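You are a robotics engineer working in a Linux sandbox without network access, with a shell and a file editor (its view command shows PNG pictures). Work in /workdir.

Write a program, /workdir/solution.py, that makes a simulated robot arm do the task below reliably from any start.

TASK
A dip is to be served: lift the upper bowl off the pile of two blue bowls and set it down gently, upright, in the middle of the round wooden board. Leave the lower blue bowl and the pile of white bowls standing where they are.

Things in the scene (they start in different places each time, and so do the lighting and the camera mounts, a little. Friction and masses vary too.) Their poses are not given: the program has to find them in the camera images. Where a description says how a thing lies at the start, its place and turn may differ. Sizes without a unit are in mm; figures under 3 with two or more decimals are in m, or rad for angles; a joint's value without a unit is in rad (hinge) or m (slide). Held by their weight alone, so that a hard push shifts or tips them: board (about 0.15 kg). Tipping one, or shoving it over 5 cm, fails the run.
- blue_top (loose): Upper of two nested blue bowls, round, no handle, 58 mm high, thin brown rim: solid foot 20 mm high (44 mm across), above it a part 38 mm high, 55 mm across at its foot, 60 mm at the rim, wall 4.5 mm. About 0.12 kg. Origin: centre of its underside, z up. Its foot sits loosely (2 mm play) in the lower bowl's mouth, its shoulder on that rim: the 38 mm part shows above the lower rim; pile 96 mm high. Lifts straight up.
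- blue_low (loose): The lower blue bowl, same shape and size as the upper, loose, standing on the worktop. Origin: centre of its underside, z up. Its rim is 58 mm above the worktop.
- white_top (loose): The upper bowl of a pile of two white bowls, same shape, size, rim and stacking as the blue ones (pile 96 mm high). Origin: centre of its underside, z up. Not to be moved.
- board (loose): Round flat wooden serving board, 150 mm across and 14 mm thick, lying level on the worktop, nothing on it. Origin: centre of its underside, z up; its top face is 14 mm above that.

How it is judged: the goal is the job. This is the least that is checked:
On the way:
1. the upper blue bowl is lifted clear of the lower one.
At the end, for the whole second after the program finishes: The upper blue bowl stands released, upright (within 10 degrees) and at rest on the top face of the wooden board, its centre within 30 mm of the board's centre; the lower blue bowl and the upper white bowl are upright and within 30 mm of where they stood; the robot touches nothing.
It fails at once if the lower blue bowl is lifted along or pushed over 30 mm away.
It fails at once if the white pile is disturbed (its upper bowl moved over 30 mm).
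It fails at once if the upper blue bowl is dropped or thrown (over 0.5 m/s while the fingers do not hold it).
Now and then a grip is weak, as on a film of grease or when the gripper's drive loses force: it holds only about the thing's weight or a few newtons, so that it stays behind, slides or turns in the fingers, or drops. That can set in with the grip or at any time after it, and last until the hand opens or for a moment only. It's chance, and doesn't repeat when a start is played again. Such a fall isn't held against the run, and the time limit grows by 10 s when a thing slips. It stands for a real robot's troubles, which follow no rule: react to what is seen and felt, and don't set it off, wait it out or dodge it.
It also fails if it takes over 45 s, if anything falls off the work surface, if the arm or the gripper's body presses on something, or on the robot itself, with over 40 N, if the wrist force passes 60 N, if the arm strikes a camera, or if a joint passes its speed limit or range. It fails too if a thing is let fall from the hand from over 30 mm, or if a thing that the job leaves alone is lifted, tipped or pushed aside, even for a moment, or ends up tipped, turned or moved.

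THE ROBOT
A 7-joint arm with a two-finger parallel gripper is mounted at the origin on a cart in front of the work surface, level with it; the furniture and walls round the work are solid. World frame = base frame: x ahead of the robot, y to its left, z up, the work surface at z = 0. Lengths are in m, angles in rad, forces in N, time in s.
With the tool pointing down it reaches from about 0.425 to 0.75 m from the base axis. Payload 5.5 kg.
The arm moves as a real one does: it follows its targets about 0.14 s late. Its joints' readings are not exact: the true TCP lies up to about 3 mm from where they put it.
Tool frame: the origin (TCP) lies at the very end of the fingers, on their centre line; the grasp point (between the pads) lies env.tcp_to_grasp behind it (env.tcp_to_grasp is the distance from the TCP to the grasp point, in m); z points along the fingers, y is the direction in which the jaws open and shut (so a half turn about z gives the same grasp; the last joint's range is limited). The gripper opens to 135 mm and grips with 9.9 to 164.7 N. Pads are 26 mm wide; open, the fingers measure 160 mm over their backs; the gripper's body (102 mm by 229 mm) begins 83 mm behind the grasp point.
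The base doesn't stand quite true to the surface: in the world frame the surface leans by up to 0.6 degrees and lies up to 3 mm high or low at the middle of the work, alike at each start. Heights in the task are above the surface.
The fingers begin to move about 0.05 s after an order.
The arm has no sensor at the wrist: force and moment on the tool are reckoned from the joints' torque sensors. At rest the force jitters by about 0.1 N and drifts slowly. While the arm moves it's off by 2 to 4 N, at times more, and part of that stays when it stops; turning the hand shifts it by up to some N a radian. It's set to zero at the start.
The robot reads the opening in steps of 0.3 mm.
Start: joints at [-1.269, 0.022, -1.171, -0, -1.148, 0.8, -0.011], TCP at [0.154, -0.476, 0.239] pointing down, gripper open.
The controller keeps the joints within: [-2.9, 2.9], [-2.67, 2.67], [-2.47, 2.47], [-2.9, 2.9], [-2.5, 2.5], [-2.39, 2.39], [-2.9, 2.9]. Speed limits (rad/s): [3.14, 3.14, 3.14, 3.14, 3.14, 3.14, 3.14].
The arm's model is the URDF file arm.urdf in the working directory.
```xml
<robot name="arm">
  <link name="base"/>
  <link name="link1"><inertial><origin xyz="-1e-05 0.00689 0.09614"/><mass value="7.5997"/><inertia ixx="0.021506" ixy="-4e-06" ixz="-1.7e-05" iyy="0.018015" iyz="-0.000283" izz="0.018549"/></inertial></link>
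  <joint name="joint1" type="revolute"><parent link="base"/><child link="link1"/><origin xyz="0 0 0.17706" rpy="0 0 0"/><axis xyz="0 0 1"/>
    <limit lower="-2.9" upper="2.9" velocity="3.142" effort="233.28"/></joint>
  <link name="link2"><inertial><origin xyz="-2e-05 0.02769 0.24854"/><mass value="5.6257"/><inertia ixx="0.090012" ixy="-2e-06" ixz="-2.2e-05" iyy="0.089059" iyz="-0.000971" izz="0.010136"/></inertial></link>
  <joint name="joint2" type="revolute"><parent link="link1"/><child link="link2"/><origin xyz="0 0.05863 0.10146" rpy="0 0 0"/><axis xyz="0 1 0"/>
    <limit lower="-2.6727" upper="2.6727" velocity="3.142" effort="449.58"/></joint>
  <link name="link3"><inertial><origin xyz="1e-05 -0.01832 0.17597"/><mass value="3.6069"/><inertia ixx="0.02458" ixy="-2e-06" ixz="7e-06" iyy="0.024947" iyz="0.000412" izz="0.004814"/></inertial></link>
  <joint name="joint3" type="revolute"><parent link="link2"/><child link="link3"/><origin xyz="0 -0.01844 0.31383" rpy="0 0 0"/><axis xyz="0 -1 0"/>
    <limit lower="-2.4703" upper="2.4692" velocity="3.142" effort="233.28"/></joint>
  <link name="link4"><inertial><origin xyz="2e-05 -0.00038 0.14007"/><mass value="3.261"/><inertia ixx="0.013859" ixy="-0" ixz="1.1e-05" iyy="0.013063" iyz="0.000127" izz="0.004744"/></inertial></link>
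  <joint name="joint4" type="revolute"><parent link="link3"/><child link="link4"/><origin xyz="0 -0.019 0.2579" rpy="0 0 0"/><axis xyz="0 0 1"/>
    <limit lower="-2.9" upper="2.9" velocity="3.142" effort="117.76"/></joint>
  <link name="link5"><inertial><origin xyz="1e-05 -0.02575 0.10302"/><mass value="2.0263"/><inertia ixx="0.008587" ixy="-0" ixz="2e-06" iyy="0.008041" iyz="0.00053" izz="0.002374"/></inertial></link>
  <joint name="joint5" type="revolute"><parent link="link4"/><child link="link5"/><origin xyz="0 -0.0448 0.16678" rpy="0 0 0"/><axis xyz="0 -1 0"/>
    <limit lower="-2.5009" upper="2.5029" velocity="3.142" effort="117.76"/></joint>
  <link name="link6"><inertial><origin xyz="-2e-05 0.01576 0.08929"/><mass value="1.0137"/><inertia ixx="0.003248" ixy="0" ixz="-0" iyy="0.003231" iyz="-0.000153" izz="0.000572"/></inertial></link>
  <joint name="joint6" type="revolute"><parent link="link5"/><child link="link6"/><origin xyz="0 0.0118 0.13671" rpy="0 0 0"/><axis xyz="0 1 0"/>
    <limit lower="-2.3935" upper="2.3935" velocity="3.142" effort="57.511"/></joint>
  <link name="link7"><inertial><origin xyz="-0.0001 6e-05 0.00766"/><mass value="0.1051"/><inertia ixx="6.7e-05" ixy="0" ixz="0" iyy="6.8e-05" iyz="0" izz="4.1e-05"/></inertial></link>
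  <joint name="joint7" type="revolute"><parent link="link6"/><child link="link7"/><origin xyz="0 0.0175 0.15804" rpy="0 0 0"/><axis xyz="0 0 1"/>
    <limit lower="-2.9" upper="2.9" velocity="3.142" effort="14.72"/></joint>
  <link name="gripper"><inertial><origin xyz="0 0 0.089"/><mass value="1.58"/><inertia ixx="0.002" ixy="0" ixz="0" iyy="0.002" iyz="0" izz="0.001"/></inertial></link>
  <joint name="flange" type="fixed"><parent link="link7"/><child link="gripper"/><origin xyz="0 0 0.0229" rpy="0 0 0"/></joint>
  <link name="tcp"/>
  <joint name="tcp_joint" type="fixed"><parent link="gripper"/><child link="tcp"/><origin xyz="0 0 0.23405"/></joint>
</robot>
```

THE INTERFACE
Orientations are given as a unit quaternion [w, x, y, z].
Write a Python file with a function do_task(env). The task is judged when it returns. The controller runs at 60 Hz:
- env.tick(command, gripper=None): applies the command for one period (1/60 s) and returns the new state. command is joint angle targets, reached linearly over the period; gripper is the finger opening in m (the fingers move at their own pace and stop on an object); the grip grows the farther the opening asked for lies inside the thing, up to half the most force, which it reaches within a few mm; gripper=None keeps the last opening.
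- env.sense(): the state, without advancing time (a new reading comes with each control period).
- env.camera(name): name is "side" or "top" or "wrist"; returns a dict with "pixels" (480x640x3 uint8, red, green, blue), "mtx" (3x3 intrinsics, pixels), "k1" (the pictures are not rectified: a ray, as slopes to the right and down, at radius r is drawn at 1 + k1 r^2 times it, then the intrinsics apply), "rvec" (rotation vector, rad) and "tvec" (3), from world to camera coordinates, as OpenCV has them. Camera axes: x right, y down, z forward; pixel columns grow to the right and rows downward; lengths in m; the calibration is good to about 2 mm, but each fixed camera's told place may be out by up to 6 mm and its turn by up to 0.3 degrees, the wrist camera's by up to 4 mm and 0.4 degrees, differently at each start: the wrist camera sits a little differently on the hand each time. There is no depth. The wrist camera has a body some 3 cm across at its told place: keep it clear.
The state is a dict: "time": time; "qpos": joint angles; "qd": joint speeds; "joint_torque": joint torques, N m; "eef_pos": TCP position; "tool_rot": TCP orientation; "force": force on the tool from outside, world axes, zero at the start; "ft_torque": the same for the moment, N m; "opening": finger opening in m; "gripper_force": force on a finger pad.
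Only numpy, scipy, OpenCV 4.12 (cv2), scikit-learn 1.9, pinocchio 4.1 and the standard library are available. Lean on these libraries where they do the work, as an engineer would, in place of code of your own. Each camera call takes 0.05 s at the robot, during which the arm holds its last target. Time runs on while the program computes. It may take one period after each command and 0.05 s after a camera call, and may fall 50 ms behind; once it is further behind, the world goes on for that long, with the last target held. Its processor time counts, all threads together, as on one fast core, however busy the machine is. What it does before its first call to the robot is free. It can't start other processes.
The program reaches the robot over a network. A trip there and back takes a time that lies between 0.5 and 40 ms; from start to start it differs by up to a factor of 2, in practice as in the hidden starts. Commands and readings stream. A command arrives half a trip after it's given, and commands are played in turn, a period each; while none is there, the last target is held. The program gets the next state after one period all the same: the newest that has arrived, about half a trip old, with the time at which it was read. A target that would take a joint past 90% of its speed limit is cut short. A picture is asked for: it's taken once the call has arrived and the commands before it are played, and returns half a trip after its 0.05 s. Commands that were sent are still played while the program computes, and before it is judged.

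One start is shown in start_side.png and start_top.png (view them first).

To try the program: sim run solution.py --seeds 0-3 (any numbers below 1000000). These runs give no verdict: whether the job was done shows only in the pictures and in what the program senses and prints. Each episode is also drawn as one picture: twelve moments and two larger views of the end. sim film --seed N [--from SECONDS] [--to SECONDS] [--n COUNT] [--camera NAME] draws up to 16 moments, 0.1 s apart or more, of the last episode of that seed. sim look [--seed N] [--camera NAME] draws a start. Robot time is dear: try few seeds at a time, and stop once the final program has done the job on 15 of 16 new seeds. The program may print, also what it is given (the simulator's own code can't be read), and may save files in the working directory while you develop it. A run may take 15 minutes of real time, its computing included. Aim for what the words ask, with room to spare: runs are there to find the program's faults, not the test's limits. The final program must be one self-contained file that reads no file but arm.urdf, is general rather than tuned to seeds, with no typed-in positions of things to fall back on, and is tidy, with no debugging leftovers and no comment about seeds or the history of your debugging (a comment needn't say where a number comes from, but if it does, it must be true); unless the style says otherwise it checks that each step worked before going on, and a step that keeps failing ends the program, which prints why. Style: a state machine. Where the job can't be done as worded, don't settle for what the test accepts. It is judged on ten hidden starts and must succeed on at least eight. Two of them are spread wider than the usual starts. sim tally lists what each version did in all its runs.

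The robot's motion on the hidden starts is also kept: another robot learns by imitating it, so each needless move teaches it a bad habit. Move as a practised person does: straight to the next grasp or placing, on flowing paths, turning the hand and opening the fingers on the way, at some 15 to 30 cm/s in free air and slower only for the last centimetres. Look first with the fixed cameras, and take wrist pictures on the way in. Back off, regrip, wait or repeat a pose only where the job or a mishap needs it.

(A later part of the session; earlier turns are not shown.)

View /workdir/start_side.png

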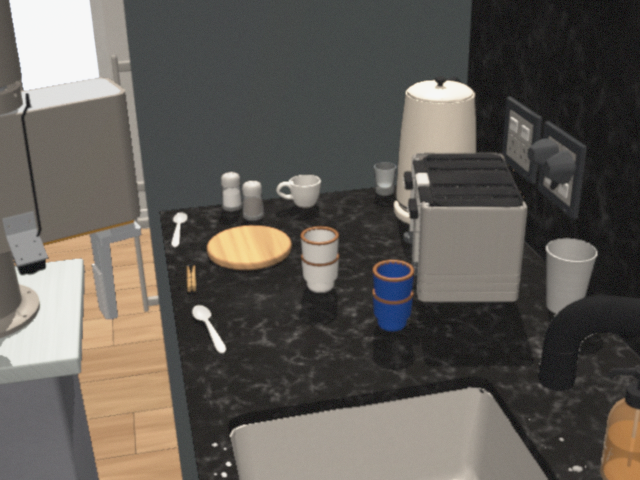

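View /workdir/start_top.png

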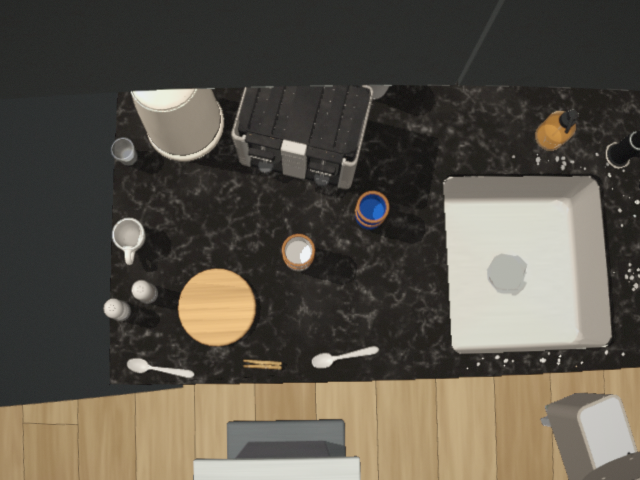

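```bash
cd /workdir; python - <<'E'
import re
s=open('solution.py').read()
s=re.sub(r'^ *print\("DBG.*\n','',s,flags=re.M)
def rep(a,b):
    global s
    assert s.count(a)>=1,a
    s=s.replace(a,b)
def block(a,b,new):
    global s
    i=s.index(a); j=s.index(b,i); s=s[:i]+new+s[j:]
rep("[[-0.07, 0.0, -0.13], [0.11, 0.0, -0.195]]","[[0.11, 0.0, -0.195]]")
rep("HAND_OUTLINE = np.array(\n","HAND_OUTLINE = np.array(  # gripper body, wrist housing, camera\n")
rep("GRIP_DEPTH = 0.025\n","GRIP_DEPTH = 0.025  # fingertips below the rim\n")
rep("BLUE, BROWN = -0.4, 0.33\n","BLUE, BROWN = -0.4, 0.33  # thresholds on warmth()\n")
rep("[0, 4, 8, 12, 16]","[0, 4, 8, 12, 16, 20]")
rep("BUMP_FORCE = 8.0","BUMP_FORCE = 10.0")
rep('''    centre = patch.reshape(-1, 3)[depth.argmax()]
''','''    centre = patch.reshape(-1, 3)[(0.002 * depth - 0.15 * np.linalg.norm(patch - guess, axis=-1)).argmax()]
''')
block("    def disc(","def warmth",'''    def without_specks(self, mask, radius):
        size = 2 * round(radius / self.CELL) + 1
        disc = cv2.getStructuringElement(cv2.MORPH_ELLIPSE, (size, size))
        return cv2.morphologyEx(mask.astype(np.uint8), cv2.MORPH_OPEN, disc)

    def blue_spots(self):
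        """Centres of the blue patches, largest first."""
        count, labels = cv2.connectedComponents(self.without_specks(warmth(self.colours) < BLUE, 0.006))
        patches = sorted((self.points[labels == i] for i in range(1, count)), key=len, reverse=True)
        return [patch.mean(0) for patch in patches]

    def bright(self):
        return self.green > 2.2 * np.median(self.green[::4, ::4])


''')
rep("for blob in Plan(view, PILE_HEIGHT).blue_blobs():\n        rim = find_rim(view, blob.mean(0), tolerance=0.0015)","for spot in Plan(view, PILE_HEIGHT).blue_spots():\n        rim = find_rim(view, spot, TOP_TOLERANCE)")
rep("tolerance=0.0006):","tolerance=WRIST_TOLERANCE):")
rep("BLUE, BROWN = -0.4, 0.33  # thresholds on warmth()\n","\n# Vision\nBLUE, BROWN = -0.4, 0.33  # thresholds on warmth()\nTOP_TOLERANCE, WRIST_TOLERANCE = 0.0015, 0.0006  # scatter allowed on a fitted rim\n")
block("def find_board","def find_clutter",'''def find_board(view):
    """Centre of the top face of the wood-coloured disc of the board's size, or None."""
    plan = Plan(view, BOARD_HEIGHT)
    wood = plan.without_specks((plan.red > 1.2 * plan.blue) & plan.bright(), 0.016)
    for outline in cv2.findContours(wood, cv2.RETR_EXTERNAL, cv2.CHAIN_APPROX_NONE)[0]:
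        edge = plan.points[outline[:, 0, 1], outline[:, 0, 0], :2]
        centre, radius, agreeing = fit_circle(edge, plan.CELL)
        if abs(radius - BOARD_RADIUS) < 0.01 and agreeing * plan.CELL > 3 * BOARD_RADIUS:
            return at_height(centre, BOARD_HEIGHT)
    return None


''')
rep("self.camera_rot = self.camera_place = self.camera_error = None","self.correction = np.zeros(3)\n        self.camera_rot = self.camera_place = self.camera_error = None")
rep("            yield points[i]","            yield point")
block("    def touch(","    def open(",'''    def pause(self, seconds):
        self.wait(lambda: False, seconds)

    def touch(self, motion, level):
        """Lower the held bowl until a support is felt, then ease off and let go; True if one was.

        A light push counts only close to the level at which the support is expected.
        """
        push = ForceWatch(self)
        for _ in chain(motion, (self.command(self.point) for _ in range(10))):
            if not self.holding():
                break
            height = self.pose()[0][2]
            if push.rise() > (TOUCH_FORCE if height < level + 0.004 else BUMP_FORCE):
                self.command(at_height(self.point, height + 0.001), gripper=OPEN)
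                return True
        return False

''')
rep("    PUT_BACK = auto()\n","    CHECK_GRIP = auto()\n    REGRIP = auto()\n")
rep('''        self.attempts = 0

''','''        self.attempts = 0
        self.registered = False
        self.pile = self.board = self.clutter = None
        self.bowl = None  # centre of the upper bowl's rim where it last stood
        self.seat = None  # the rim's place in the hand, in the tool frame
        self.offset = None  # hold point minus rim centre, in world axes
        self.last_slip = None
        self.motion = self.entry = self.target = self.place_twist = None

''')
rep("        self.registered = False\n        return State.REACH","        return State.REACH")
rep('''        self.attempts += 1
        if self.attempts > MAX_ATTEMPTS:
            raise Failure(f"the bowl is not on the board after {MAX_ATTEMPTS} attempts")
        clutter''','''        self.count_attempt()
        clutter''')
rep('''    def look(self):
''','''    def count_attempt(self):
        self.attempts += 1
        if self.attempts > MAX_ATTEMPTS:
            raise Failure(f"the bowl is not on the board after {MAX_ATTEMPTS} attempts")

    def look(self):
''')
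rep('''        view, hold, _ = robot.wrist_view()
        rim = find_rim(view, self.bowl)
''','''        rim = find_rim(robot.wrist_view()[0], self.bowl)
''')
rep("        self.gripped_at = robot.pose()[0]\n","        self.offset = (robot.pose()[0][2] - self.bowl[2]) * UP\n")
block("    def slip(self)","def do_task",'''    def slip(self):
        """How far the bowl has moved from its seat in the hand, in world axes, or None if unseen."""
        rim = self.robot.rim_in_hand()
        return None if rim is None else self.robot.tool()[1] @ (rim - self.seat)

    def lift(self):
        """Start the one flowing move to the board, and check the grip before it turns sideways."""
        robot = self.robot
        start = robot.point
        clear = at_height(start, max(self.bowl[2] + self.offset[2] + FOOT_HEIGHT + 0.012, start[2] + 0.002))
        self.target = self.board + BOWL_HEIGHT * UP + self.offset
        near = self.target + TOUCH_MARGIN * UP
        self.entry = near + 0.012 * UP
        obstacles = [(self.clutter, PILE_HEIGHT + self.offset[2]),
                     (cKDTree([self.pile[:2]]), BOWL_HEIGHT + self.offset[2])]
        path = timed([(line(start, clear), NEAR_SPEED),
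                      (carry_arc(clear, self.entry, obstacles), CARRY_SPEED),
                      (line(self.entry, near), NEAR_SPEED),
                      (line(near, self.target - TOUCH_MARGIN * UP), TOUCH_SPEED)])
        share = np.argmax(np.linalg.norm(path - self.entry, axis=1) < 0.02) / len(path)
        self.motion = robot.follow(path, self.place_twist, turn=(0.3 * share, share))
        for point in self.motion:
            if point[2] > clear[2]:
                break
        self.last_slip = self.slip()
        if robot.holding() and self.last_slip is not None and np.linalg.norm(self.last_slip) < SLIP_LIMIT:
            return State.CARRY
        print("The bowl has not come up with the fingers.")
        return State.CHECK_GRIP

    def check_grip(self):
        """After a slip in the lift: go on if the grip holds again, else lower the bowl back."""
        robot = self.robot
        robot.pause(0.15)
        slip = self.slip() if robot.holding() else None
        if slip is None:
            return State.REGRIP
        offset = self.offset - slip
        stopped = self.last_slip is not None and np.linalg.norm(slip - self.last_slip) < 0.001
        if stopped and np.linalg.norm(offset) < GRIP_DEPTH / 2:
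            self.seat, self.offset = self.seat + robot.tool()[1].T @ slip, offset
            return State.LIFT
        rest = self.bowl + offset
        if robot.point[2] > rest[2] + 0.002:
            near = at_height(rest, min(rest[2] + TOUCH_MARGIN, robot.point[2] - 0.001))
            path = timed([(line(robot.point, near), NEAR_SPEED / 3), (line(near, rest - 0.002 * UP), TOUCH_SPEED)])
            robot.touch(robot.follow(path), rest[2])
        return State.REGRIP

    def regrip(self):
        """Open the hand and, if the bowl stands where it stood, straddle it again."""
        robot = self.robot
        self.count_attempt()
        robot.open()
        rim = find_rim(robot.wrist_view()[0], self.bowl)
        if rim is None or np.linalg.norm(rim[1] - self.bowl) > 0.008:
            return State.FIND
        self.bowl = rim[0]
        robot.move([(line(robot.point, self.bowl), NEAR_SPEED)])
        return State.GRASP

    def carry(self):
        """Take the bowl across, and aim the descent by where it then sits in the hand."""
        robot = self.robot
        for point in self.motion:
            if not robot.holding():
                print("The bowl fell out of the fingers.")
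                return State.FIND
            if np.linalg.norm(point - self.entry) < 0.03:
                break
        slip = self.slip()
        if slip is not None and 0.002 < np.linalg.norm(slip) < GRIP_DEPTH + 0.005:
            print(f"The bowl has moved {1000 * np.linalg.norm(slip):.0f} mm in the fingers; allowing for it.")
            robot.correction = -slip
        return State.SET_DOWN

    def set_down(self):
        """Descend until the board is felt, or is seen to hold the bowl up in a weak grip."""
        robot = self.robot
        motion, level = self.motion, self.target[2] + robot.correction[2]
        for _ in range(3):
            if robot.touch(motion, level):
                return State.RELEASE
            if not robot.holding():
                print("The bowl fell out of the fingers.")
                return State.FIND
            slip = self.slip()
            if slip is not None and robot.pose()[0][2] + slip[2] > self.target[2] - TOUCH_MARGIN / 2:
                return State.RELEASE
            motion = robot.follow(timed([(line(robot.point, robot.point - 0.004 * UP), TOUCH_SPEED)]))
        raise Failure("the board is neither felt nor seen to carry the bowl")

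    def release(self):
        """Let go, rise clear and look at the result."""
        robot = self.robot
        robot.open()
        robot.move([(line(robot.point, at_height(robot.point, CLEAR_HEIGHT)), CARRY_SPEED)])
        self.bowl = self.standing_bowl(robot.wrist_view()[0], [self.board + BOWL_HEIGHT * UP], WRIST_TOLERANCE)
        if self.served():
            return State.DONE
        print("The bowl is not seen upright in the middle of the board.")
        return State.FIND

    def find(self):
        """Rise with an open hand and look for the bowl: with the wrist camera, else from the top."""
        robot = self.robot
        if robot.point[2] < LOOK_HEIGHT - 0.005:
            robot.move([(line(robot.point, at_height(robot.point, LOOK_HEIGHT)), CARRY_SPEED)], gripper=OPEN)
        robot.open()
        robot.pause(0.2)
        view = robot.wrist_view()[0]
        self.bowl = self.standing_bowl(view, Plan(view, BOWL_HEIGHT).blue_spots(), WRIST_TOLERANCE)
        if self.bowl is None:
            point, twist = self.home
            robot.move([(swing(robot.point, point), FREE_SPEED)], twist=twist, lean=0.0)
            view = View(robot.env.camera("top"))
            self.bowl = self.standing_bowl(view, Plan(view, BOWL_HEIGHT).blue_spots(), TOP_TOLERANCE)
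        if self.bowl is None:
            raise Failure("the upper blue bowl is not seen upright anywhere; it has tipped over or is hidden")
        if (self.bowl[:2] > FREE_LIMIT - [0.0, 0.05]).any():
            raise Failure("the bowl stands too close to the furniture for the hand")
        return State.DONE if self.served() else State.REACH

    def standing_bowl(self, view, guesses, tolerance):
        """Centre of the upper bowl's rim if it stands upright near one of the guesses, else None."""
        for guess in guesses:
            rim = find_rim(view, guess, tolerance)
            if rim is None:
                continue
            centre, ranged = rim
            if gap(ranged, self.pile) < BOWL_RADIUS:
                height = PILE_HEIGHT
            else:
                height = BOWL_HEIGHT + (BOARD_HEIGHT if gap(centre, self.board) < BOARD_RADIUS else 0.0)
            if abs(ranged[2] - height) < 0.018:
                return view.at_height(centre, height)
        return None

    def served(self):
        return self.bowl is not None and gap(self.bowl, self.board) < CENTRE_LIMIT


''')
rep('print("The bowl stands in the middle of the board.")','''print(f"The bowl stands on the board, {1000 * gap(self.bowl, self.board):.0f} mm from its middle.")''')
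rep("SLIP_LIMIT = 0.004\n","")
rep("MAX_ATTEMPTS = 5\n","\n# Checks\nSLIP_LIMIT = 0.004\nCENTRE_LIMIT = 0.015\nMAX_ATTEMPTS = 5\n")
rep("def timed(pieces, end_speed=0.0):","def timed(pieces):"); rep("speed[-1] = end_speed","speed[-1] = 0.0")
open('solution.py','w').write(s)
E
cat solution.py; python dev/off2.py | cut -c1-150 | head -70
for s in $(seq 100 123); do sim look --seed $s --camera top; done > dev/looks.txt
```

```bash
cd /workdir; cat > dev/off3.py <<'E'
import sys; sys.path[:0]=['dev','.']
from geo import *
import solution as S
ims=[]
for f in [l.split()[-1] for l in open('dev/looks.txt')]:
    c=dict(D[0]['top']); c['pixels']=cv2.imread(f)[...,::-1].copy(); v=S.View(c)
    p,b=S.find_pile(v),S.find_board(v); im=c['pixels'][...,::-1].copy()
    if p is None or b is None: print('MISS',f,p,b)
    else:
        cl=S.find_clutter(v,p,b); print(p,b,np.degrees(S.plan_hand(p,b+.058*S.UP,S.cKDTree(cl))))
        for u in proj(c,np.c_[cl,np.full(len(cl),.096)])[::3]: im[int(u[1]),int(u[0])]=(0,0,255)
        for q,r in((p,.03),(b,.075)):
            cv2.polylines(im,[proj(c,np.c_[S.circle(q,r),np.full(24,q[2])]).round().astype('i4')],True,(0,255,0))
    ims.append(im[130:370,90:490])
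cv2.imwrite('/tmp/a.png',np.vstack([np.hstack(ims[i:i+4]) for i in range(0,24,4)]))
E
python dev/off3.py
```

View /tmp/a.png

```text
"""Lift the upper blue bowl off its pile and stand it in the middle of the wooden board.

The top camera finds the pile, the board and the clutter. The wrist camera, corrected against
the fingertips, centres the grasp and watches the bowl in the hand. Touch ends the set-down.
Hand poses are given by the "hold point": where the centre of a held bowl's rim lies.
"""
from enum import Enum, auto
from itertools import chain

import cv2
import numpy as np
import pinocchio as pin
from scipy.interpolate import BPoly
from scipy.ndimage import uniform_filter1d
from scipy.spatial import cKDTree
from scipy.spatial.transform import Rotation

DT = 1 / 60
UP = np.array([0.0, 0.0, 1.0])

# Things
BOWL_HEIGHT = 0.058
BOWL_RADIUS = 0.030
MOUTH_RADIUS = 0.025
FOOT_HEIGHT = 0.020
PILE_HEIGHT = 0.096
BOARD_RADIUS = 0.075
BOARD_HEIGHT = 0.014

# Vision
BLUE, BROWN = -0.4, 0.33  # thresholds on warmth()
TOP_TOLERANCE, WRIST_TOLERANCE = 0.0015, 0.0006  # scatter allowed on a fitted rim

# Room: the searched part of the worktop, and the limits that keep the hand in front of the
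# wall cabinet and the appliances (x) and off the side wall (y).
WORKTOP = np.array([[0.30, -0.42], [0.78, 0.33]])
FREE_LIMIT = np.array([0.640, 0.310])

# Hand, in the tool frame
FINGER_THICKNESS = 0.0125
FINGER_HALF_WIDTH = 0.011
FINGER_TAPER = 0.035
HAND_OUTLINE = np.array(  # gripper body, wrist housing, camera
    [[x, y, z] for x in (-0.04, 0.04) for y in (-0.115, 0.115) for z in (-0.095, -0.23)]
    + [[x, y, -0.415] for x in (-0.045, 0.045) for y in (-0.07, 0.07)]
    + [[0.11, 0.0, -0.195]])
GRIP_DEPTH = 0.025  # fingertips below the rim
OPEN = 0.088
SHUT = 0.050

# Motion
SPARE_JOINT = 5  # index of the redundant wrist joint, which keeps its starting angle
FREE_SPEED = 0.28
CARRY_SPEED = 0.24
NEAR_SPEED = 0.10
TOUCH_SPEED = 0.012
ACCELERATION = 0.7
TOUCH_MARGIN = 0.006
TOUCH_FORCE = 2.0
BUMP_FORCE = 10.0
CLEAR_HEIGHT = 0.16
LOOK_HEIGHT = 0.24

# Checks
SLIP_LIMIT = 0.004
CENTRE_LIMIT = 0.015
MAX_ATTEMPTS = 5


class Failure(Exception):
    """A step that cannot be made to work; the message says why."""


def ease(fraction):
    s = np.clip(fraction, 0.0, 1.0)
    return s * s * (3 - 2 * s)


def at_height(point, z):
    return np.array([point[0], point[1], z])


def gap(a, b):
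    """Horizontal distance."""
    return float(np.hypot(a[0] - b[0], a[1] - b[1]))


# ---------------------------------------------------------------- vision

class View:
    """One picture with its camera model."""

    def __init__(self, shot):
        self.pixels = shot["pixels"]
        self.mtx = np.asarray(shot["mtx"], float)
        self.k1 = shot["k1"]
        self.rot = Rotation.from_rotvec(np.ravel(shot["rvec"])).as_matrix()
        self.eye = -self.rot.T @ np.ravel(shot["tvec"])

    def sample(self, points):
        """Colours seen at a 2-D array of world points."""
        local = (points - self.eye) @ self.rot.T
        slopes = local[..., :2] / local[..., 2:]
        slopes *= 1 + self.k1 * np.minimum((slopes ** 2).sum(-1, keepdims=True), 1.2)
        uv = slopes * np.diag(self.mtx)[:2] + self.mtx[:2, 2]
        return cv2.remap(self.pixels, uv.astype(np.float32), None, cv2.INTER_LINEAR).astype(np.float32)

    def at_height(self, point, z):
        """The point at height z on the line of sight through a point."""
        return self.eye + (point - self.eye) * (z - self.eye[2]) / (point[2] - self.eye[2])


class Plan:
    """A picture resampled on to a level plane over the worktop."""
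    CELL = 0.002

    def __init__(self, view, z):
        x, y = np.meshgrid(*(np.arange(lo, hi, self.CELL) for lo, hi in WORKTOP.T), indexing="ij")
        self.points = np.dstack([x, y, np.full_like(x, z)])
        self.colours = view.sample(self.points)
        self.red, self.green, self.blue = np.moveaxis(self.colours, -1, 0)

    def without_specks(self, mask, radius):
        size = 2 * round(radius / self.CELL) + 1
        disc = cv2.getStructuringElement(cv2.MORPH_ELLIPSE, (size, size))
        return cv2.morphologyEx(mask.astype(np.uint8), cv2.MORPH_OPEN, disc)

    def blue_spots(self):
        """Centres of the blue patches, largest first."""
        count, labels = cv2.connectedComponents(self.without_specks(warmth(self.colours) < BLUE, 0.006))
        patches = sorted((self.points[labels == i] for i in range(1, count)), key=len, reverse=True)
        return [patch.mean(0) for patch in patches]

    def bright(self):
        return self.green > 2.2 * np.median(self.green[::4, ::4])


def warmth(colours):
    """From -1 for blue to +1 for brown and wood; little changed by shade or glare."""
    red, green, blue = np.moveaxis(colours, -1, 0)
    chroma = np.maximum(np.maximum(red, green), blue) - np.minimum(np.minimum(red, green), blue)
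    return ((red + green) / 2 - blue) / (chroma + 20)


def fit_circle(xy, tolerance):
    """Centre, radius and number of agreeing points of a circle fitted with outliers damped."""
    design = np.c_[2 * xy, np.ones(len(xy))]
    weight = np.ones(len(xy))
    for _ in range(8):
        a, b, c = np.linalg.lstsq(design * weight[:, None], (xy ** 2).sum(1) * weight, rcond=None)[0]
        radius = np.sqrt(c + a * a + b * b)
        error = np.hypot(xy[:, 0] - a, xy[:, 1] - b) - radius
        weight = 1 / (1 + (error / tolerance) ** 2)
    return np.array([a, b]), radius, int((np.abs(error) < 2 * tolerance).sum())


def find_rim(view, guess, tolerance=WRIST_TOLERANCE):
    """Look for the level mouth of a blue bowl near a guess.

    Returns its centre at the guessed height and its centre as ranged by its size, or None.
    """
    angles = np.linspace(0, 2 * np.pi, 72, endpoint=False)
    spokes = np.c_[np.cos(angles), np.sin(angles), np.zeros_like(angles)]
    step = 0.0004
    radii = np.arange(0.002, 0.048, step)
    rays = np.arange(len(angles))
    offsets = np.arange(-0.056, 0.057, 0.002)
    patch = guess + np.dstack([*np.meshgrid(offsets, offsets), np.zeros((len(offsets),) * 2)])
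    blue = np.pad(warmth(view.sample(patch)) < BLUE, 1).astype(np.uint8)
    depth = cv2.distanceTransform(blue, cv2.DIST_L2, 3)[1:-1, 1:-1]
    centre = patch.reshape(-1, 3)[(0.002 * depth - 0.15 * np.linalg.norm(patch - guess, axis=-1)).argmax()]
    for _ in range(2):
        tone = warmth(view.sample(centre + spokes[:, None] * radii[:, None]))
        first = np.argmax(tone > 0, axis=1)
        beyond = np.minimum(first[:, None] + np.arange(10), len(radii) - 1)
        good = (first > 0) & (tone.min(1) < BLUE) & (tone[rays[:, None], beyond].max(1) > BROWN)
        if good.sum() < 30:
            return None
        inside, outside = tone[rays, first - 1][good], tone[rays, first][good]
        edge = radii[first[good]] - step * outside / (outside - inside)
        shift, radius, agreeing = fit_circle(spokes[good, :2] * edge[:, None], tolerance)
        centre[:2] += shift
    if agreeing < 36 or not 0.65 < radius / MOUTH_RADIUS < 1.35:
        return None
    return centre, view.eye + (centre - view.eye) * MOUTH_RADIUS / radius


def find_pile(view):
    for spot in Plan(view, PILE_HEIGHT).blue_spots():
        rim = find_rim(view, spot, TOP_TOLERANCE)
        if rim:
            return rim[0]
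    return None


def find_board(view):
    """Centre of the top face of the wood-coloured disc of the board's size, or None."""
    plan = Plan(view, BOARD_HEIGHT)
    wood = plan.without_specks((plan.red > 1.2 * plan.blue) & plan.bright(), 0.016)
    for outline in cv2.findContours(wood, cv2.RETR_EXTERNAL, cv2.CHAIN_APPROX_NONE)[0]:
        edge = plan.points[outline[:, 0, 1], outline[:, 0, 0], :2]
        centre, radius, agreeing = fit_circle(edge, plan.CELL)
        if abs(radius - BOARD_RADIUS) < 0.01 and agreeing * plan.CELL > 3 * BOARD_RADIUS:
            return at_height(centre, BOARD_HEIGHT)
    return None


def find_clutter(view, pile, board):
    """Horizontal positions covered by light things other than the blue pile and the board."""
    plan = Plan(view, PILE_HEIGHT)
    xy = plan.points[plan.without_specks(plan.bright(), 0.004) > 0][:, :2]
    keep = np.linalg.norm(xy - pile[:2], axis=1) > BOWL_RADIUS + 0.012
    keep &= np.linalg.norm(xy - view.at_height(board, PILE_HEIGHT)[:2], axis=1) > BOARD_RADIUS + 0.002
    return xy[keep]


def wrist_camera_error(view, tcp, rot, opening):
    """True minus told place of the wrist camera in the tool frame, from the fingertips' corners."""
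    cell = 0.0002
    shifts = np.arange(-0.011, 0.011, cell)
    back = opening / 2 + FINGER_THICKNESS

    def edge_strength(y, z):
        """Colour change along the first axis of a grid on the fingers' side, averaged over the second."""
        y, z = np.broadcast_arrays(y, z)
        grid = np.dstack([np.full_like(y, FINGER_HALF_WIDTH), y, z])
        colours = np.log(view.sample(tcp + grid @ rot.T) + 10)
        return np.linalg.norm(np.gradient(uniform_filter1d(colours.mean(1), 5, axis=0), axis=0), axis=1)

    rise = np.linspace(0.018, 0.04, 24)
    left, right = (edge_strength(side * (back + FINGER_TAPER * rise) + shifts[:, None], -rise)
                   for side in (-1, 1))
    score = np.outer(left, right) * (np.abs(shifts[:, None] - shifts) < 0.014)
    backs = shifts[list(np.unravel_index(score.argmax(), score.shape))] + [-back, back]
    inset = np.linspace(0.0015, 0.0065, 10)
    heights = 2 * shifts
    tips = sum(edge_strength(y - np.sign(y) * inset, heights[:, None]) for y in backs)
    tip = heights[tips.argmax()]

    told = rot.T @ (view.eye - tcp)
    rows, values = [], []
    for y in backs:
        ray = np.array([FINGER_HALF_WIDTH, y, tip]) - told
        across = np.eye(3) - np.outer(ray, ray) / (ray @ ray)
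        rows.append(across)
        values.append(across @ [FINGER_HALF_WIDTH, np.sign(y) * back, 0.0])
    return np.linalg.lstsq(np.vstack(rows), np.concatenate(values), rcond=None)[0] - told


# ---------------------------------------------------------------- planning

def hand_rotation(point, twist, lean):
    """Fingers down, with the jaws across the line to the base at zero twist.

    Lean tips the wrist back about the jaws' axis.
    """
    angles = np.broadcast_arrays(np.arctan2(point[1], point[0]) + twist, np.pi - lean)
    return Rotation.from_euler("ZY", np.stack(angles, -1)).as_matrix()


def best_twist(point, lean, clutter):
    """The smallest twist that keeps hand and fingers clear, and its cost."""
    twists = np.radians(np.arange(-90, 91, 5))
    rots = hand_rotation(point, twists, lean)
    outline = point + (HAND_OUTLINE + GRIP_DEPTH * UP) @ rots.transpose(0, 2, 1)
    overreach = np.maximum(outline[..., :2].max(1) - FREE_LIMIT, 0).sum(1)
    reach = rots[:, :2, 1] * (OPEN + FINGER_THICKNESS) / 2
    room = np.minimum(clutter.query(point[:2] + reach)[0], clutter.query(point[:2] - reach)[0])
    cost = 400 * overreach + 100 * np.maximum(0.04 - room, 0) + 0.3 * np.abs(twists) + 2 * lean
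    return twists[cost.argmin()], cost.min()


def plan_hand(source, target, clutter):
    """Twist at the grasp, twist at the set-down, and the lean common to both."""
    options = [(best_twist(source, lean, clutter), best_twist(target, lean, clutter), lean)
               for lean in np.radians([0, 4, 8, 12, 16, 20])]
    grasp, place, lean = min(options, key=lambda o: o[0][1] + o[1][1])
    return grasp[0], place[0], lean


def bezier(*controls):
    return BPoly(np.array(controls)[:, None], [0, 1])(np.linspace(0, 1, 120))


def line(start, end):
    return np.linspace(start, end, 30)


def circle(centre, radius):
    angles = np.linspace(0, 2 * np.pi, 24, endpoint=False)
    return centre[:2] + radius * np.c_[np.cos(angles), np.sin(angles)]


def swing(start, end):
    """An arc round the robot's base that keeps its height and then comes down on the end."""
    above = at_height(end, max(start[2] - 0.02, end[2] + 0.02))
    middle = (start + above) / 2
    middle[:2] *= (np.hypot(*start[:2]) + np.hypot(*above[:2])) / 2 / np.hypot(*middle[:2])
    return bezier(start, middle, above, above, end)


def carry_arc(start, end, obstacles):
    """The lowest arc that takes a bowl over the obstacles, given as (tree of positions, height)."""
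    for crest in np.arange(max(start[2], end[2]) + 0.02, 0.30, 0.01):
        arc = bezier(start, at_height(start, crest), at_height(end, crest), end)
        underside = arc[:, 2] - BOWL_HEIGHT
        ends = np.minimum(np.linalg.norm(arc[:, :2] - start[:2], axis=1),
                          np.linalg.norm(arc[:, :2] - end[:2], axis=1))
        if not any(((tree.query(arc[:, :2])[0] < BOWL_RADIUS + np.minimum(ends, 0.015))
                    & (ends > 0.01) & (underside < height + 0.018)).any() for tree, height in obstacles):
            break
    return arc


def timed(pieces):
    """One point per period along (points, top speed) pieces, within the acceleration limit."""
    points = np.vstack([pieces[0][0][:1]] + [p[1:] for p, _ in pieces])
    speed = np.concatenate([[0.0]] + [np.full(len(p) - 1, v) for p, v in pieces])
    steps = np.maximum(np.linalg.norm(np.diff(points, axis=0), axis=1), 1e-9)
    length = np.r_[0, np.cumsum(steps)]
    bend = np.linalg.norm(np.diff(np.diff(points, axis=0) / steps[:, None], axis=0), axis=1) / steps[1:]
    speed[1:-1] = np.minimum(speed[1:-1], np.sqrt(ACCELERATION / np.clip(bend, 1e-6, 100)))
    speed[-1] = 0.0
    budget = 2 * ACCELERATION * length
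    squared = np.minimum.accumulate(speed ** 2 - budget) + budget
    squared = np.minimum.accumulate((squared + budget)[::-1])[::-1] - budget
    speed = np.sqrt(np.maximum(squared, 0))
    times = np.r_[0, np.cumsum(2 * steps / np.maximum(speed[1:] + speed[:-1], 1e-6))]
    blur = 4
    travel = np.interp(np.arange(-blur, times[-1] / DT + blur + 1) * DT, times, length)
    travel = uniform_filter1d(travel, 2 * blur + 1, mode="nearest")
    return np.column_stack([np.interp(travel, length, axis) for axis in points.T])


# ---------------------------------------------------------------- robot

class ForceWatch:
    """Rise of the upward force over its recent level, which takes out the reading's slow error."""

    def __init__(self, robot):
        self.robot = robot
        self.history = []

    def rise(self):
        self.history.append(self.robot.state["force"][2])
        return self.history[-1] - np.median(self.history[-15:-3]) if len(self.history) > 8 else 0.0


class Robot:
    """Streams hold-point poses to the arm and takes pictures."""

    def __init__(self, env):
        self.model = pin.buildModelFromUrdf("arm.urdf")
        self.data = self.model.createData()
        self.frame = self.model.getFrameId("tcp")
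        self.env = env
< truncated lines 357-497 >
...  while state is not State.DONE:
            print(f"{self.robot.state['time']:5.2f} s  {state.name}")
            state = getattr(self, state.name.lower())()
        print(f"The bowl stands on the board, {1000 * gap(self.bowl, self.board):.0f} mm from its middle.")

    def count_attempt(self):
        self.attempts += 1
        if self.attempts > MAX_ATTEMPTS:
            raise Failure(f"the bowl is not on the board after {MAX_ATTEMPTS} attempts")

    def look(self):
        robot = self.robot
        for _ in range(3):
            view = View(robot.env.camera("top"))
            self.pile, self.board = find_pile(view), find_board(view)
            if self.pile is not None and self.board is not None:
                break
        else:
            raise Failure("the top camera does not show both the blue pile and the board")
        self.clutter = cKDTree(find_clutter(view, self.pile, self.board))
        robot.calibrate_wrist_camera()
        self.bowl = self.pile.copy()
        return State.REACH

    def reach(self):
        """Swing in over the bowl and straddle it, steering by a wrist picture taken on the way."""
        robot = self.robot
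        self.count_attempt()
        clutter = self.clutter
        if gap(self.bowl, self.pile) > BOWL_RADIUS:
            clutter = cKDTree(np.vstack([clutter.data, circle(self.pile, BOWL_RADIUS)]))
        twist, self.place_twist, lean = plan_hand(self.bowl, self.board + BOWL_HEIGHT * UP, clutter)
        entry = self.bowl + (GRIP_DEPTH + 0.015) * UP
        path = timed([(swing(robot.point, entry), FREE_SPEED), (line(entry, self.bowl), NEAR_SPEED)])
        motion = robot.follow(path, twist, lean, turn=(0.0, 0.65), gripper=OPEN)
        for point in motion:
            if np.linalg.norm(point - entry) < 0.035:
                break
        rim = find_rim(robot.wrist_view()[0], self.bowl)
        if rim is None:
            print("The wrist camera does not show the bowl where it was expected.")
            return State.FIND
        robot.correction = rim[0] - self.bowl
        self.bowl = rim[0]
        if not self.registered:
            self.register(robot.correction)
        push = ForceWatch(robot)
        for _ in motion:
            if push.rise() > BUMP_FORCE:
                print("The fingers met something on the way down.")
                return State.FIND
        return State.GRASP

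    def register(self, error):
        """Take the top camera's error, as found at the pile, out of all that it located."""
        self.pile, self.board = self.pile + error, self.board + error
        self.clutter = cKDTree(self.clutter.data + error[:2])
        self.registered = True

    def grasp(self):
        robot = self.robot
        robot.wait(lambda: robot.state["gripper_force"] > 5 or robot.state["opening"] < SHUT + 0.002,
                   0.8, gripper=SHUT)
        self.seat = robot.rim_in_hand()
        robot.command(robot.point)
        self.offset = (robot.pose()[0][2] - self.bowl[2]) * UP
        if self.seat is None or not robot.holding():
            print("The fingers did not close on the bowl.")
            return State.FIND
        return State.LIFT

    def slip(self):
        """How far the bowl has moved from its seat in the hand, in world axes, or None if unseen."""
        rim = self.robot.rim_in_hand()
        return None if rim is None else self.robot.tool()[1] @ (rim - self.seat)

    def lift(self):
        """Start the one flowing move to the board, and check the grip before it turns sideways."""
        robot = self.robot
        start = robot.point
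        clear = at_height(start, max(self.bowl[2] + self.offset[2] + FOOT_HEIGHT + 0.012, start[2] + 0.002))
        self.target = self.board + BOWL_HEIGHT * UP + self.offset
        near = self.target + TOUCH_MARGIN * UP
        self.entry = near + 0.012 * UP
        obstacles = [(self.clutter, PILE_HEIGHT + self.offset[2]),
                     (cKDTree([self.pile[:2]]), BOWL_HEIGHT + self.offset[2])]
        path = timed([(line(start, clear), NEAR_SPEED),
                      (carry_arc(clear, self.entry, obstacles), CARRY_SPEED),
                      (line(self.entry, near), NEAR_SPEED),
                      (line(near, self.target - TOUCH_MARGIN * UP), TOUCH_SPEED)])
        share = np.argmax(np.linalg.norm(path - self.entry, axis=1) < 0.02) / len(path)
        self.motion = robot.follow(path, self.place_twist, turn=(0.3 * share, share))
        for point in self.motion:
            if point[2] > clear[2]:
                break
        self.last_slip = self.slip()
        if robot.holding() and self.last_slip is not None and np.linalg.norm(self.last_slip) < SLIP_LIMIT:
            return State.CARRY
        print("The bowl has not come up with the fingers.")
        return State.CHECK_GRIP

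    def check_grip(self):
        """After a slip in the lift: go on if the grip holds again, else lower the bowl back."""
        robot = self.robot
        robot.pause(0.15)
        slip = self.slip() if robot.holding() else None
        if slip is None:
            return State.REGRIP
        offset = self.offset - slip
        stopped = self.last_slip is not None and np.linalg.norm(slip - self.last_slip) < 0.001
        if stopped and np.linalg.norm(offset) < GRIP_DEPTH / 2:
            self.seat, self.offset = self.seat + robot.tool()[1].T @ slip, offset
            return State.LIFT
        rest = self.bowl + offset
        if robot.point[2] > rest[2] + 0.002:
            near = at_height(rest, min(rest[2] + TOUCH_MARGIN, robot.point[2] - 0.001))
            path = timed([(line(robot.point, near), NEAR_SPEED / 3), (line(near, rest - 0.002 * UP), TOUCH_SPEED)])
            robot.touch(robot.follow(path), rest[2])
        return State.REGRIP

    def regrip(self):
        """Open the hand and, if the bowl stands where it stood, straddle it again."""
        robot = self.robot
        self.count_attempt()
        robot.open()
        rim = find_rim(robot.wrist_view()[0], self.bowl)
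        if rim is None or np.linalg.norm(rim[1] - self.bowl) > 0.008:
            return State.FIND
        self.bowl = rim[0]
        robot.move([(line(robot.point, self.bowl), NEAR_SPEED)])
        return State.GRASP

    def carry(self):
        """Take the bowl across, and aim the descent by where it then sits in the hand."""
        robot = self.robot
        for point in self.motion:
            if not robot.holding():
                print("The bowl fell out of the fingers.")
                return State.FIND
            if np.linalg.norm(point - self.entry) < 0.03:
                break
        slip = self.slip()
        if slip is not None and 0.002 < np.linalg.norm(slip) < GRIP_DEPTH + 0.005:
            print(f"The bowl has moved {1000 * np.linalg.norm(slip):.0f} mm in the fingers; allowing for it.")
            robot.correction = -slip
        return State.SET_DOWN

    def set_down(self):
        """Descend until the board is felt, or is seen to hold the bowl up in a weak grip."""
        robot = self.robot
        motion, level = self.motion, self.target[2] + robot.correction[2]
        for _ in range(3):
            if robot.touch(motion, level):
                return State.RELEASE
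            if not robot.holding():
                print("The bowl fell out of the fingers.")
                return State.FIND
            slip = self.slip()
            if slip is not None and robot.pose()[0][2] + slip[2] > self.target[2] - TOUCH_MARGIN / 2:
                return State.RELEASE
            motion = robot.follow(timed([(line(robot.point, robot.point - 0.004 * UP), TOUCH_SPEED)]))
        raise Failure("the board is neither felt nor seen to carry the bowl")

    def release(self):
        """Let go, rise clear and look at the result."""
        robot = self.robot
        robot.open()
        robot.move([(line(robot.point, at_height(robot.point, CLEAR_HEIGHT)), CARRY_SPEED)])
        self.bowl = self.standing_bowl(robot.wrist_view()[0], [self.board + BOWL_HEIGHT * UP], WRIST_TOLERANCE)
        if self.served():
            return State.DONE
        print("The bowl is not seen upright in the middle of the board.")
        return State.FIND

    def find(self):
        """Rise with an open hand and look for the bowl: with the wrist camera, else from the top."""
        robot = self.robot
        if robot.point[2] < LOOK_HEIGHT - 0.005:
            robot.move([(line(robot.point, at_height(robot.point, LOOK_HEIGHT)), CARRY_SPEED)], gripper=OPEN)
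        robot.open()
        robot.pause(0.2)
        view = robot.wrist_view()[0]
        self.bowl = self.standing_bowl(view, Plan(view, BOWL_HEIGHT).blue_spots(), WRIST_TOLERANCE)
        if self.bowl is None:
            point, twist = self.home
            robot.move([(swing(robot.point, point), FREE_SPEED)], twist=twist, lean=0.0)
            view = View(robot.env.camera("top"))
            self.bowl = self.standing_bowl(view, Plan(view, BOWL_HEIGHT).blue_spots(), TOP_TOLERANCE)
        if self.bowl is None:
            raise Failure("the upper blue bowl is not seen upright anywhere; it has tipped over or is hidden")
        if (self.bowl[:2] > FREE_LIMIT - [0.0, 0.05]).any():
            raise Failure("the bowl stands too close to the furniture for the hand")
        return State.DONE if self.served() else State.REACH

    def standing_bowl(self, view, guesses, tolerance):
        """Centre of the upper bowl's rim if it stands upright near one of the guesses, else None."""
        for guess in guesses:
            rim = find_rim(view, guess, tolerance)
            if rim is None:
                continue
            centre, ranged = rim
            if gap(ranged, self.pile) < BOWL_RADIUS:
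                height = PILE_HEIGHT
            else:
                height = BOWL_HEIGHT + (BOARD_HEIGHT if gap(centre, self.board) < BOARD_RADIUS else 0.0)
            if abs(ranged[2] - height) < 0.018:
                return view.at_height(centre, height)
        return None

    def served(self):
        return self.bowl is not None and gap(self.bowl, self.board) < CENTRE_LIMIT


def do_task(env):
    try:
        Job(env).run()
    except Failure as reason:
        print(f"Stopped: {reason}.")
dev/log_8065149672958.pkl [1.  1.7 0.4] [471.2  32.8  96. ] [575.4 131.2  14. ] 0.1
     [478.5  24.1  96.6] [-1.  -0.2 -2. ] [-0.9 -0.2 -2.2] [-1.  -0.2 -2.1] [585.8 121.9  70.2]
dev/log_8067520330671.pkl [ 1.6 -2.1 -1.1] [ 468.3 -209.8   96. ] [455.3 166.4  14. ] 0.09
     [ 466.8 -213.6   99. ] [ 1.8 -0.2 -1.8] [ 2.8 -0.1 -3. ] [ 2.8 -0.1 -3. ] [454.6 161.6  75.8]
dev/log_8230784773465.pkl [-4.  -1.6 -1.9] [ 437.1 -242.    96. ] [ 539.3 -136.7   14. ] 0.09
     [ 441.1 -246.6   96.3] [-3.   0.2  0.3] [-3.   0.1  0.3] [-3.1  0.1  0.6] [ 543.4 -144.3   71.6]
dev/log_8230862547497.pkl [-1.  -0.9  0.8] [520.1 -55.8  96. ] [489.2  79.7  14. ] 0.07
     [523.  -53.8  97.1] [ 0.5 -0.  -1.1] [ 0.6  0.  -1.1] [ 0.5  0.  -1.1] [492.8  81.2  73.6]
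dev/log_8236182766707.pkl [-1.6 -1.2 -3. ] [519.1  72.   96. ] [ 549.8 -128.8   14. ] 0.11
     [528.4  70.1  96.3] [ 0.6 -0.3 -2.1] [ 0.7 -0.3 -2.2] [ 0.5 -0.3 -1.8] [ 559.7 -131.4   70.3]
dev/log_8240383188604.pkl [ 2.4 -1.2 -2.3] [517.5 100.5  96. ] [ 520.6 -209.1   14. ] 0.11
     [515.3  98.6  97.1] [ 1.5  0.2 -0.7] [ 1.4  0.2 -0.5] [ 1.1  0.2 -0.2] [ 518.3 -210.6   73.5]
dev/log_8273004322917.pkl [-0.4 -0.   1. ] [ 573.2 -153.    96. ] [516.  174.2  14. ] 0.11
     [ 574.4 -156.8   95.9] [ 0.4 -0.3  0.5] [ 0.4 -0.3  0.5] [ 0.4 -0.2  0.4] [518.2 170.1  72.7]
dev/log_8283020493594.pkl [-0.6 -2.2  1.4] [ 601.6 -139.4   96. ] [501.3  42.1  14. ] 0.11
     [ 603.7 -141.2   96. ] [-1.6 -0.5  0.9] [ 0.2 -0.3 -2.1] [ 0.1 -0.3 -1.8] [506.4  39.2  72.8]
dev/log_8288452040612.pkl [0.3 0.7 0.5] [533.6 131.4  96. ] [492.9 -50.6  14. ] 0.12
     [537.8 133.7  95.3] [ 0.9  0.3 -1. ] [ 0.9  0.3 -0.9] [ 0.8  0.3 -0.9] [496.7 -48.   72.5]
dev/log_8306258085708.pkl [-1.1 -2.6 -0.1] [ 544.  -148.4   96. ] [481.  162.4  14. ] 0.11
     [ 539.2 -152.8   98.4] [ 0.6  0.  -0.1] [ 0.5 -0.   0.1] [-0.  -0.1  0.9] [478.2 157.8  68.8]
dev/log_8532212696015.pkl [-0.4 -0.   1. ] [ 573.2 -153.    96. ] [516.  174.2  14. ] 0.04
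     [ 574.4 -156.9   95.9] [-0.2 -0.3  1.9] [-0.2 -0.3  2. ] None None
dev/log_8548641127828.pkl [ 2.4 -1.2 -2.3] [517.5 100.5  96. ] [ 520.6 -209.1   14. ] 0.04
     [515.2  98.6  97.2] [ 0.3  0.3 -0.5] [ 0.2  0.3 -0.4] None None
dev/log_8604098064837.pkl [-4.  -1.6 -1.9] [ 437.1 -242.    96. ] [ 539.3 -136.7   14. ] 0.11
     [ 441.1 -246.6   96.4] [0.3 0.2 1.6] [0.2 0.2 1.8] [0.2 0.3 2. ] None
dev/log_8614793297364.pkl [0.3 0.7 0.5] [533.6 131.4  96. ] [492.9 -50.6  14. ] 0.09
     [537.7 133.6  95.3] [-0.2  0.3  1.6] [-0.2  0.3  1.7] [ 0.7  0.2 44.5] None
dev/log_8669779066518.pkl [-1.1 -2.6 -0.1] [ 544.  -148.4   96. ] [481.  162.4  14. ] 0.09
     [ 539.1 -152.8   98.5] [-0.6 -0.   0.2] [-1.3  0.3 16.7] [ 0.8  2.1 28.7] None
dev/log_8766899174137.pkl [ 1.7  1.7 -4.2] [ 477.5 -194.7   96. ] [547.2  79.3  14. ] 0.08
     [ 479.6 -200.8   98.6] [ 0.8 -0.1 -0.4] [ 0.7 -0.2 -0.2] [ 0.8 -0.1 -0.2] [549.9  72.2  74.1]
dev/log_8768425414651.pkl [-2.2 -0.3  1.9] [ 471.8 -117.1   96. ] [510.  134.9  14. ] 0.1
     [ 475.  -124.1   97.3] [0.6 0.1 1.1] [0.6 0.1 1.2] [0.6 0.1 1.1] [513.6 127.4  73.3]
dev/log_8769291441760.pkl [-0.9 -2.9  0.2] [ 467.1 -153.7   96. ] [551.7 173.4  14. ] 0.1
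     [ 465.1 -157.9   99.1] [ 0.   0.1 -0.7] [-0.   0.1 -0.6] [-0.1  0.1 -0.4] [550.5 169.   73.2]
dev/log_8771166651117.pkl [ 2.6 -2.1 -2.4] [430.7 194.4  96. ] [434.3 -94.3  14. ] 0.1
     [440.8 197.6  95.3] [ 1.2  0.3 -0.4] [ 1.2  0.3 -0.4] [ 1.5  0.1 -0.7] [444.  -90.8  74.3]
dev/log_8784780168131.pkl [ 0.8 -1.8 -0.3] [591.7  19.4  96. ] [430.7  82.6  14. ] 0.1
     [597.1   9.9  95.8] [-0.8 -0.1  1.5] [-0.9 -0.1  1.4] [-0.6 -0.1  1. ] [438.   73.6  71.7]
dev/log_8789389319525.pkl [-1.2  3.1  1.7] [424.7 201.8  96. ] [522.  -86.4  14. ] 0.1
     [429.  200.2  96.7] [ 1.6  0.2 -0.6] [ 1.6  0.2 -0.4] [ 1.5  0.2 -0.1] [526.3 -87.7  71.8]
dev/log_8790725223429.pkl [-3.5  0.2  2.5] [423.4  86.6  96. ] [505.2 -36.5  14. ] 0.09
     [432.5  83.9  96.3] [-0.   0.4  0.9] [-0.1  0.4  1. ] [-0.2  0.4  1.2] [515.1 -38.4  71.8]
dev/log_8810438736857.pkl [ 1.8 -1.1  0.8] [461.2 215.4  96. ] [493.6 -86.5  14. ] 0.09
     [461.4 212.   97.8] [ 1.2  0.4 -1.2] [ 1.2  0.4 -1.1] [ 1.5  0.3 -1.7] [493.1 -88.3  74.4]
dev/log_8814533347276.pkl [-0.1  1.7 -1.4] [528.2 -24.3  96. ] [506.2 169.4  14. ] 0.09
     [528.4 -32.3  96.7] [-0.5  0.4  0.3] [-0.5  0.4  0.4] [-0.3  0.4  0. ] [507.9 161.6  72.8]
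Traceback (most recent call last):
  File "/workdir/dev/off2.py", line 10, in <module>
    t=time.process_time(); T=S.View(pics[0][2]); p=S.find_pile(T); b=S.find_board(T); S.find_clutter(T,p,b)
                                                                                      ~~~~~~~~~~~~~~^^^^^^^
  File "/workdir/solution.py", line 213, in find_clutter
    keep &= np.linalg.norm(xy - view.at_height(board, PILE_HEIGHT)[:2], axis=1) > BOARD_RADIUS + 0.002
                                ~~~~~~~~~~~~~~^^^^^^^^^^^^^^^^^^^^
  File "/workdir/solution.py", line 110, in at_height
    return self.eye + (point - self.eye) * (z - self.eye[2]) / (point[2] - self.eye[2])
                       ~~~~~~^~~~~~~~~~
TypeError: unsupported operand type(s) for -: 'NoneType' and 'float'
```

```text
[ 0.5305 -0.2371  0.096 ] [ 0.5548 -0.0919  0.014 ] [-20.   0.   0.]
[ 0.5659 -0.2913  0.096 ] [0.5905 0.0302 0.014 ] [10.  0.  0.]
[ 0.5382 -0.0187  0.096 ] [0.4551 0.1294 0.014 ] [0. 0. 0.]
[ 0.3972 -0.2781  0.096 ] [ 0.5492 -0.0219  0.014 ] [-55.   0.   0.]
[0.5223 0.1121 0.096 ] [ 0.4932 -0.036   0.014 ] [0. 0. 0.]
[0.4936 0.0204 0.096 ] [ 0.5443 -0.2208  0.014 ] [0. 0. 0.]
[ 0.4878 -0.1427  0.096 ] [0.4688 0.0563 0.014 ] [0. 0. 0.]
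[ 0.5297 -0.2683  0.096 ] [0.5337 0.124  0.014 ] [-35.   0.  16.]
[ 0.486  -0.3055  0.096 ] [0.5136 0.0436 0.014 ] [-60.   0.   0.]
[ 0.391  -0.1582  0.096 ] [0.4564 0.0341 0.014 ] [0. 0. 0.]
[ 0.3269 -0.2492  0.096 ] [ 0.4553 -0.0857  0.014 ] [-20.   0.   0.]
[ 0.4473 -0.2341  0.096 ] [ 0.4326 -0.0103  0.014 ] [0. 0. 0.]
[0.3581 0.1986 0.096 ] [ 0.4537 -0.0804  0.014 ] [85.  0.  0.]
[0.4984 0.0194 0.096 ] [0.462 0.144 0.014] [0. 0. 0.]
[0.469  0.0228 0.096 ] [ 0.4171 -0.2389  0.014 ] [0. 0. 0.]
[ 0.4275 -0.0698  0.096 ] [0.4919 0.0452 0.014 ] [-10.   0.   0.]
[ 0.5326 -0.2087  0.096 ] [0.5122 0.1557 0.014 ] [0. 0. 0.]
[0.4834 0.0737 0.096 ] [ 0.4871 -0.1788  0.014 ] [0. 0. 0.]
[0.5466 0.1443 0.096 ] [ 0.4003 -0.1467  0.014 ] [0. 0. 0.]
[0.4224 0.0185 0.096 ] [ 0.4575 -0.1972  0.014 ] [0. 0. 0.]
[0.5525 0.1216 0.096 ] [ 0.5139 -0.2183  0.014 ] [  0. -10.   0.]
[0.5085 0.1789 0.096 ] [ 0.4399 -0.1737  0.014 ] [5. 0. 0.]
[ 0.5276 -0.2528  0.096 ] [0.4334 0.0576 0.014 ] [-65.   0.   0.]
[0.5814 0.0427 0.096 ] [ 0.409  -0.2059  0.014 ] [0. 0. 0.]
```

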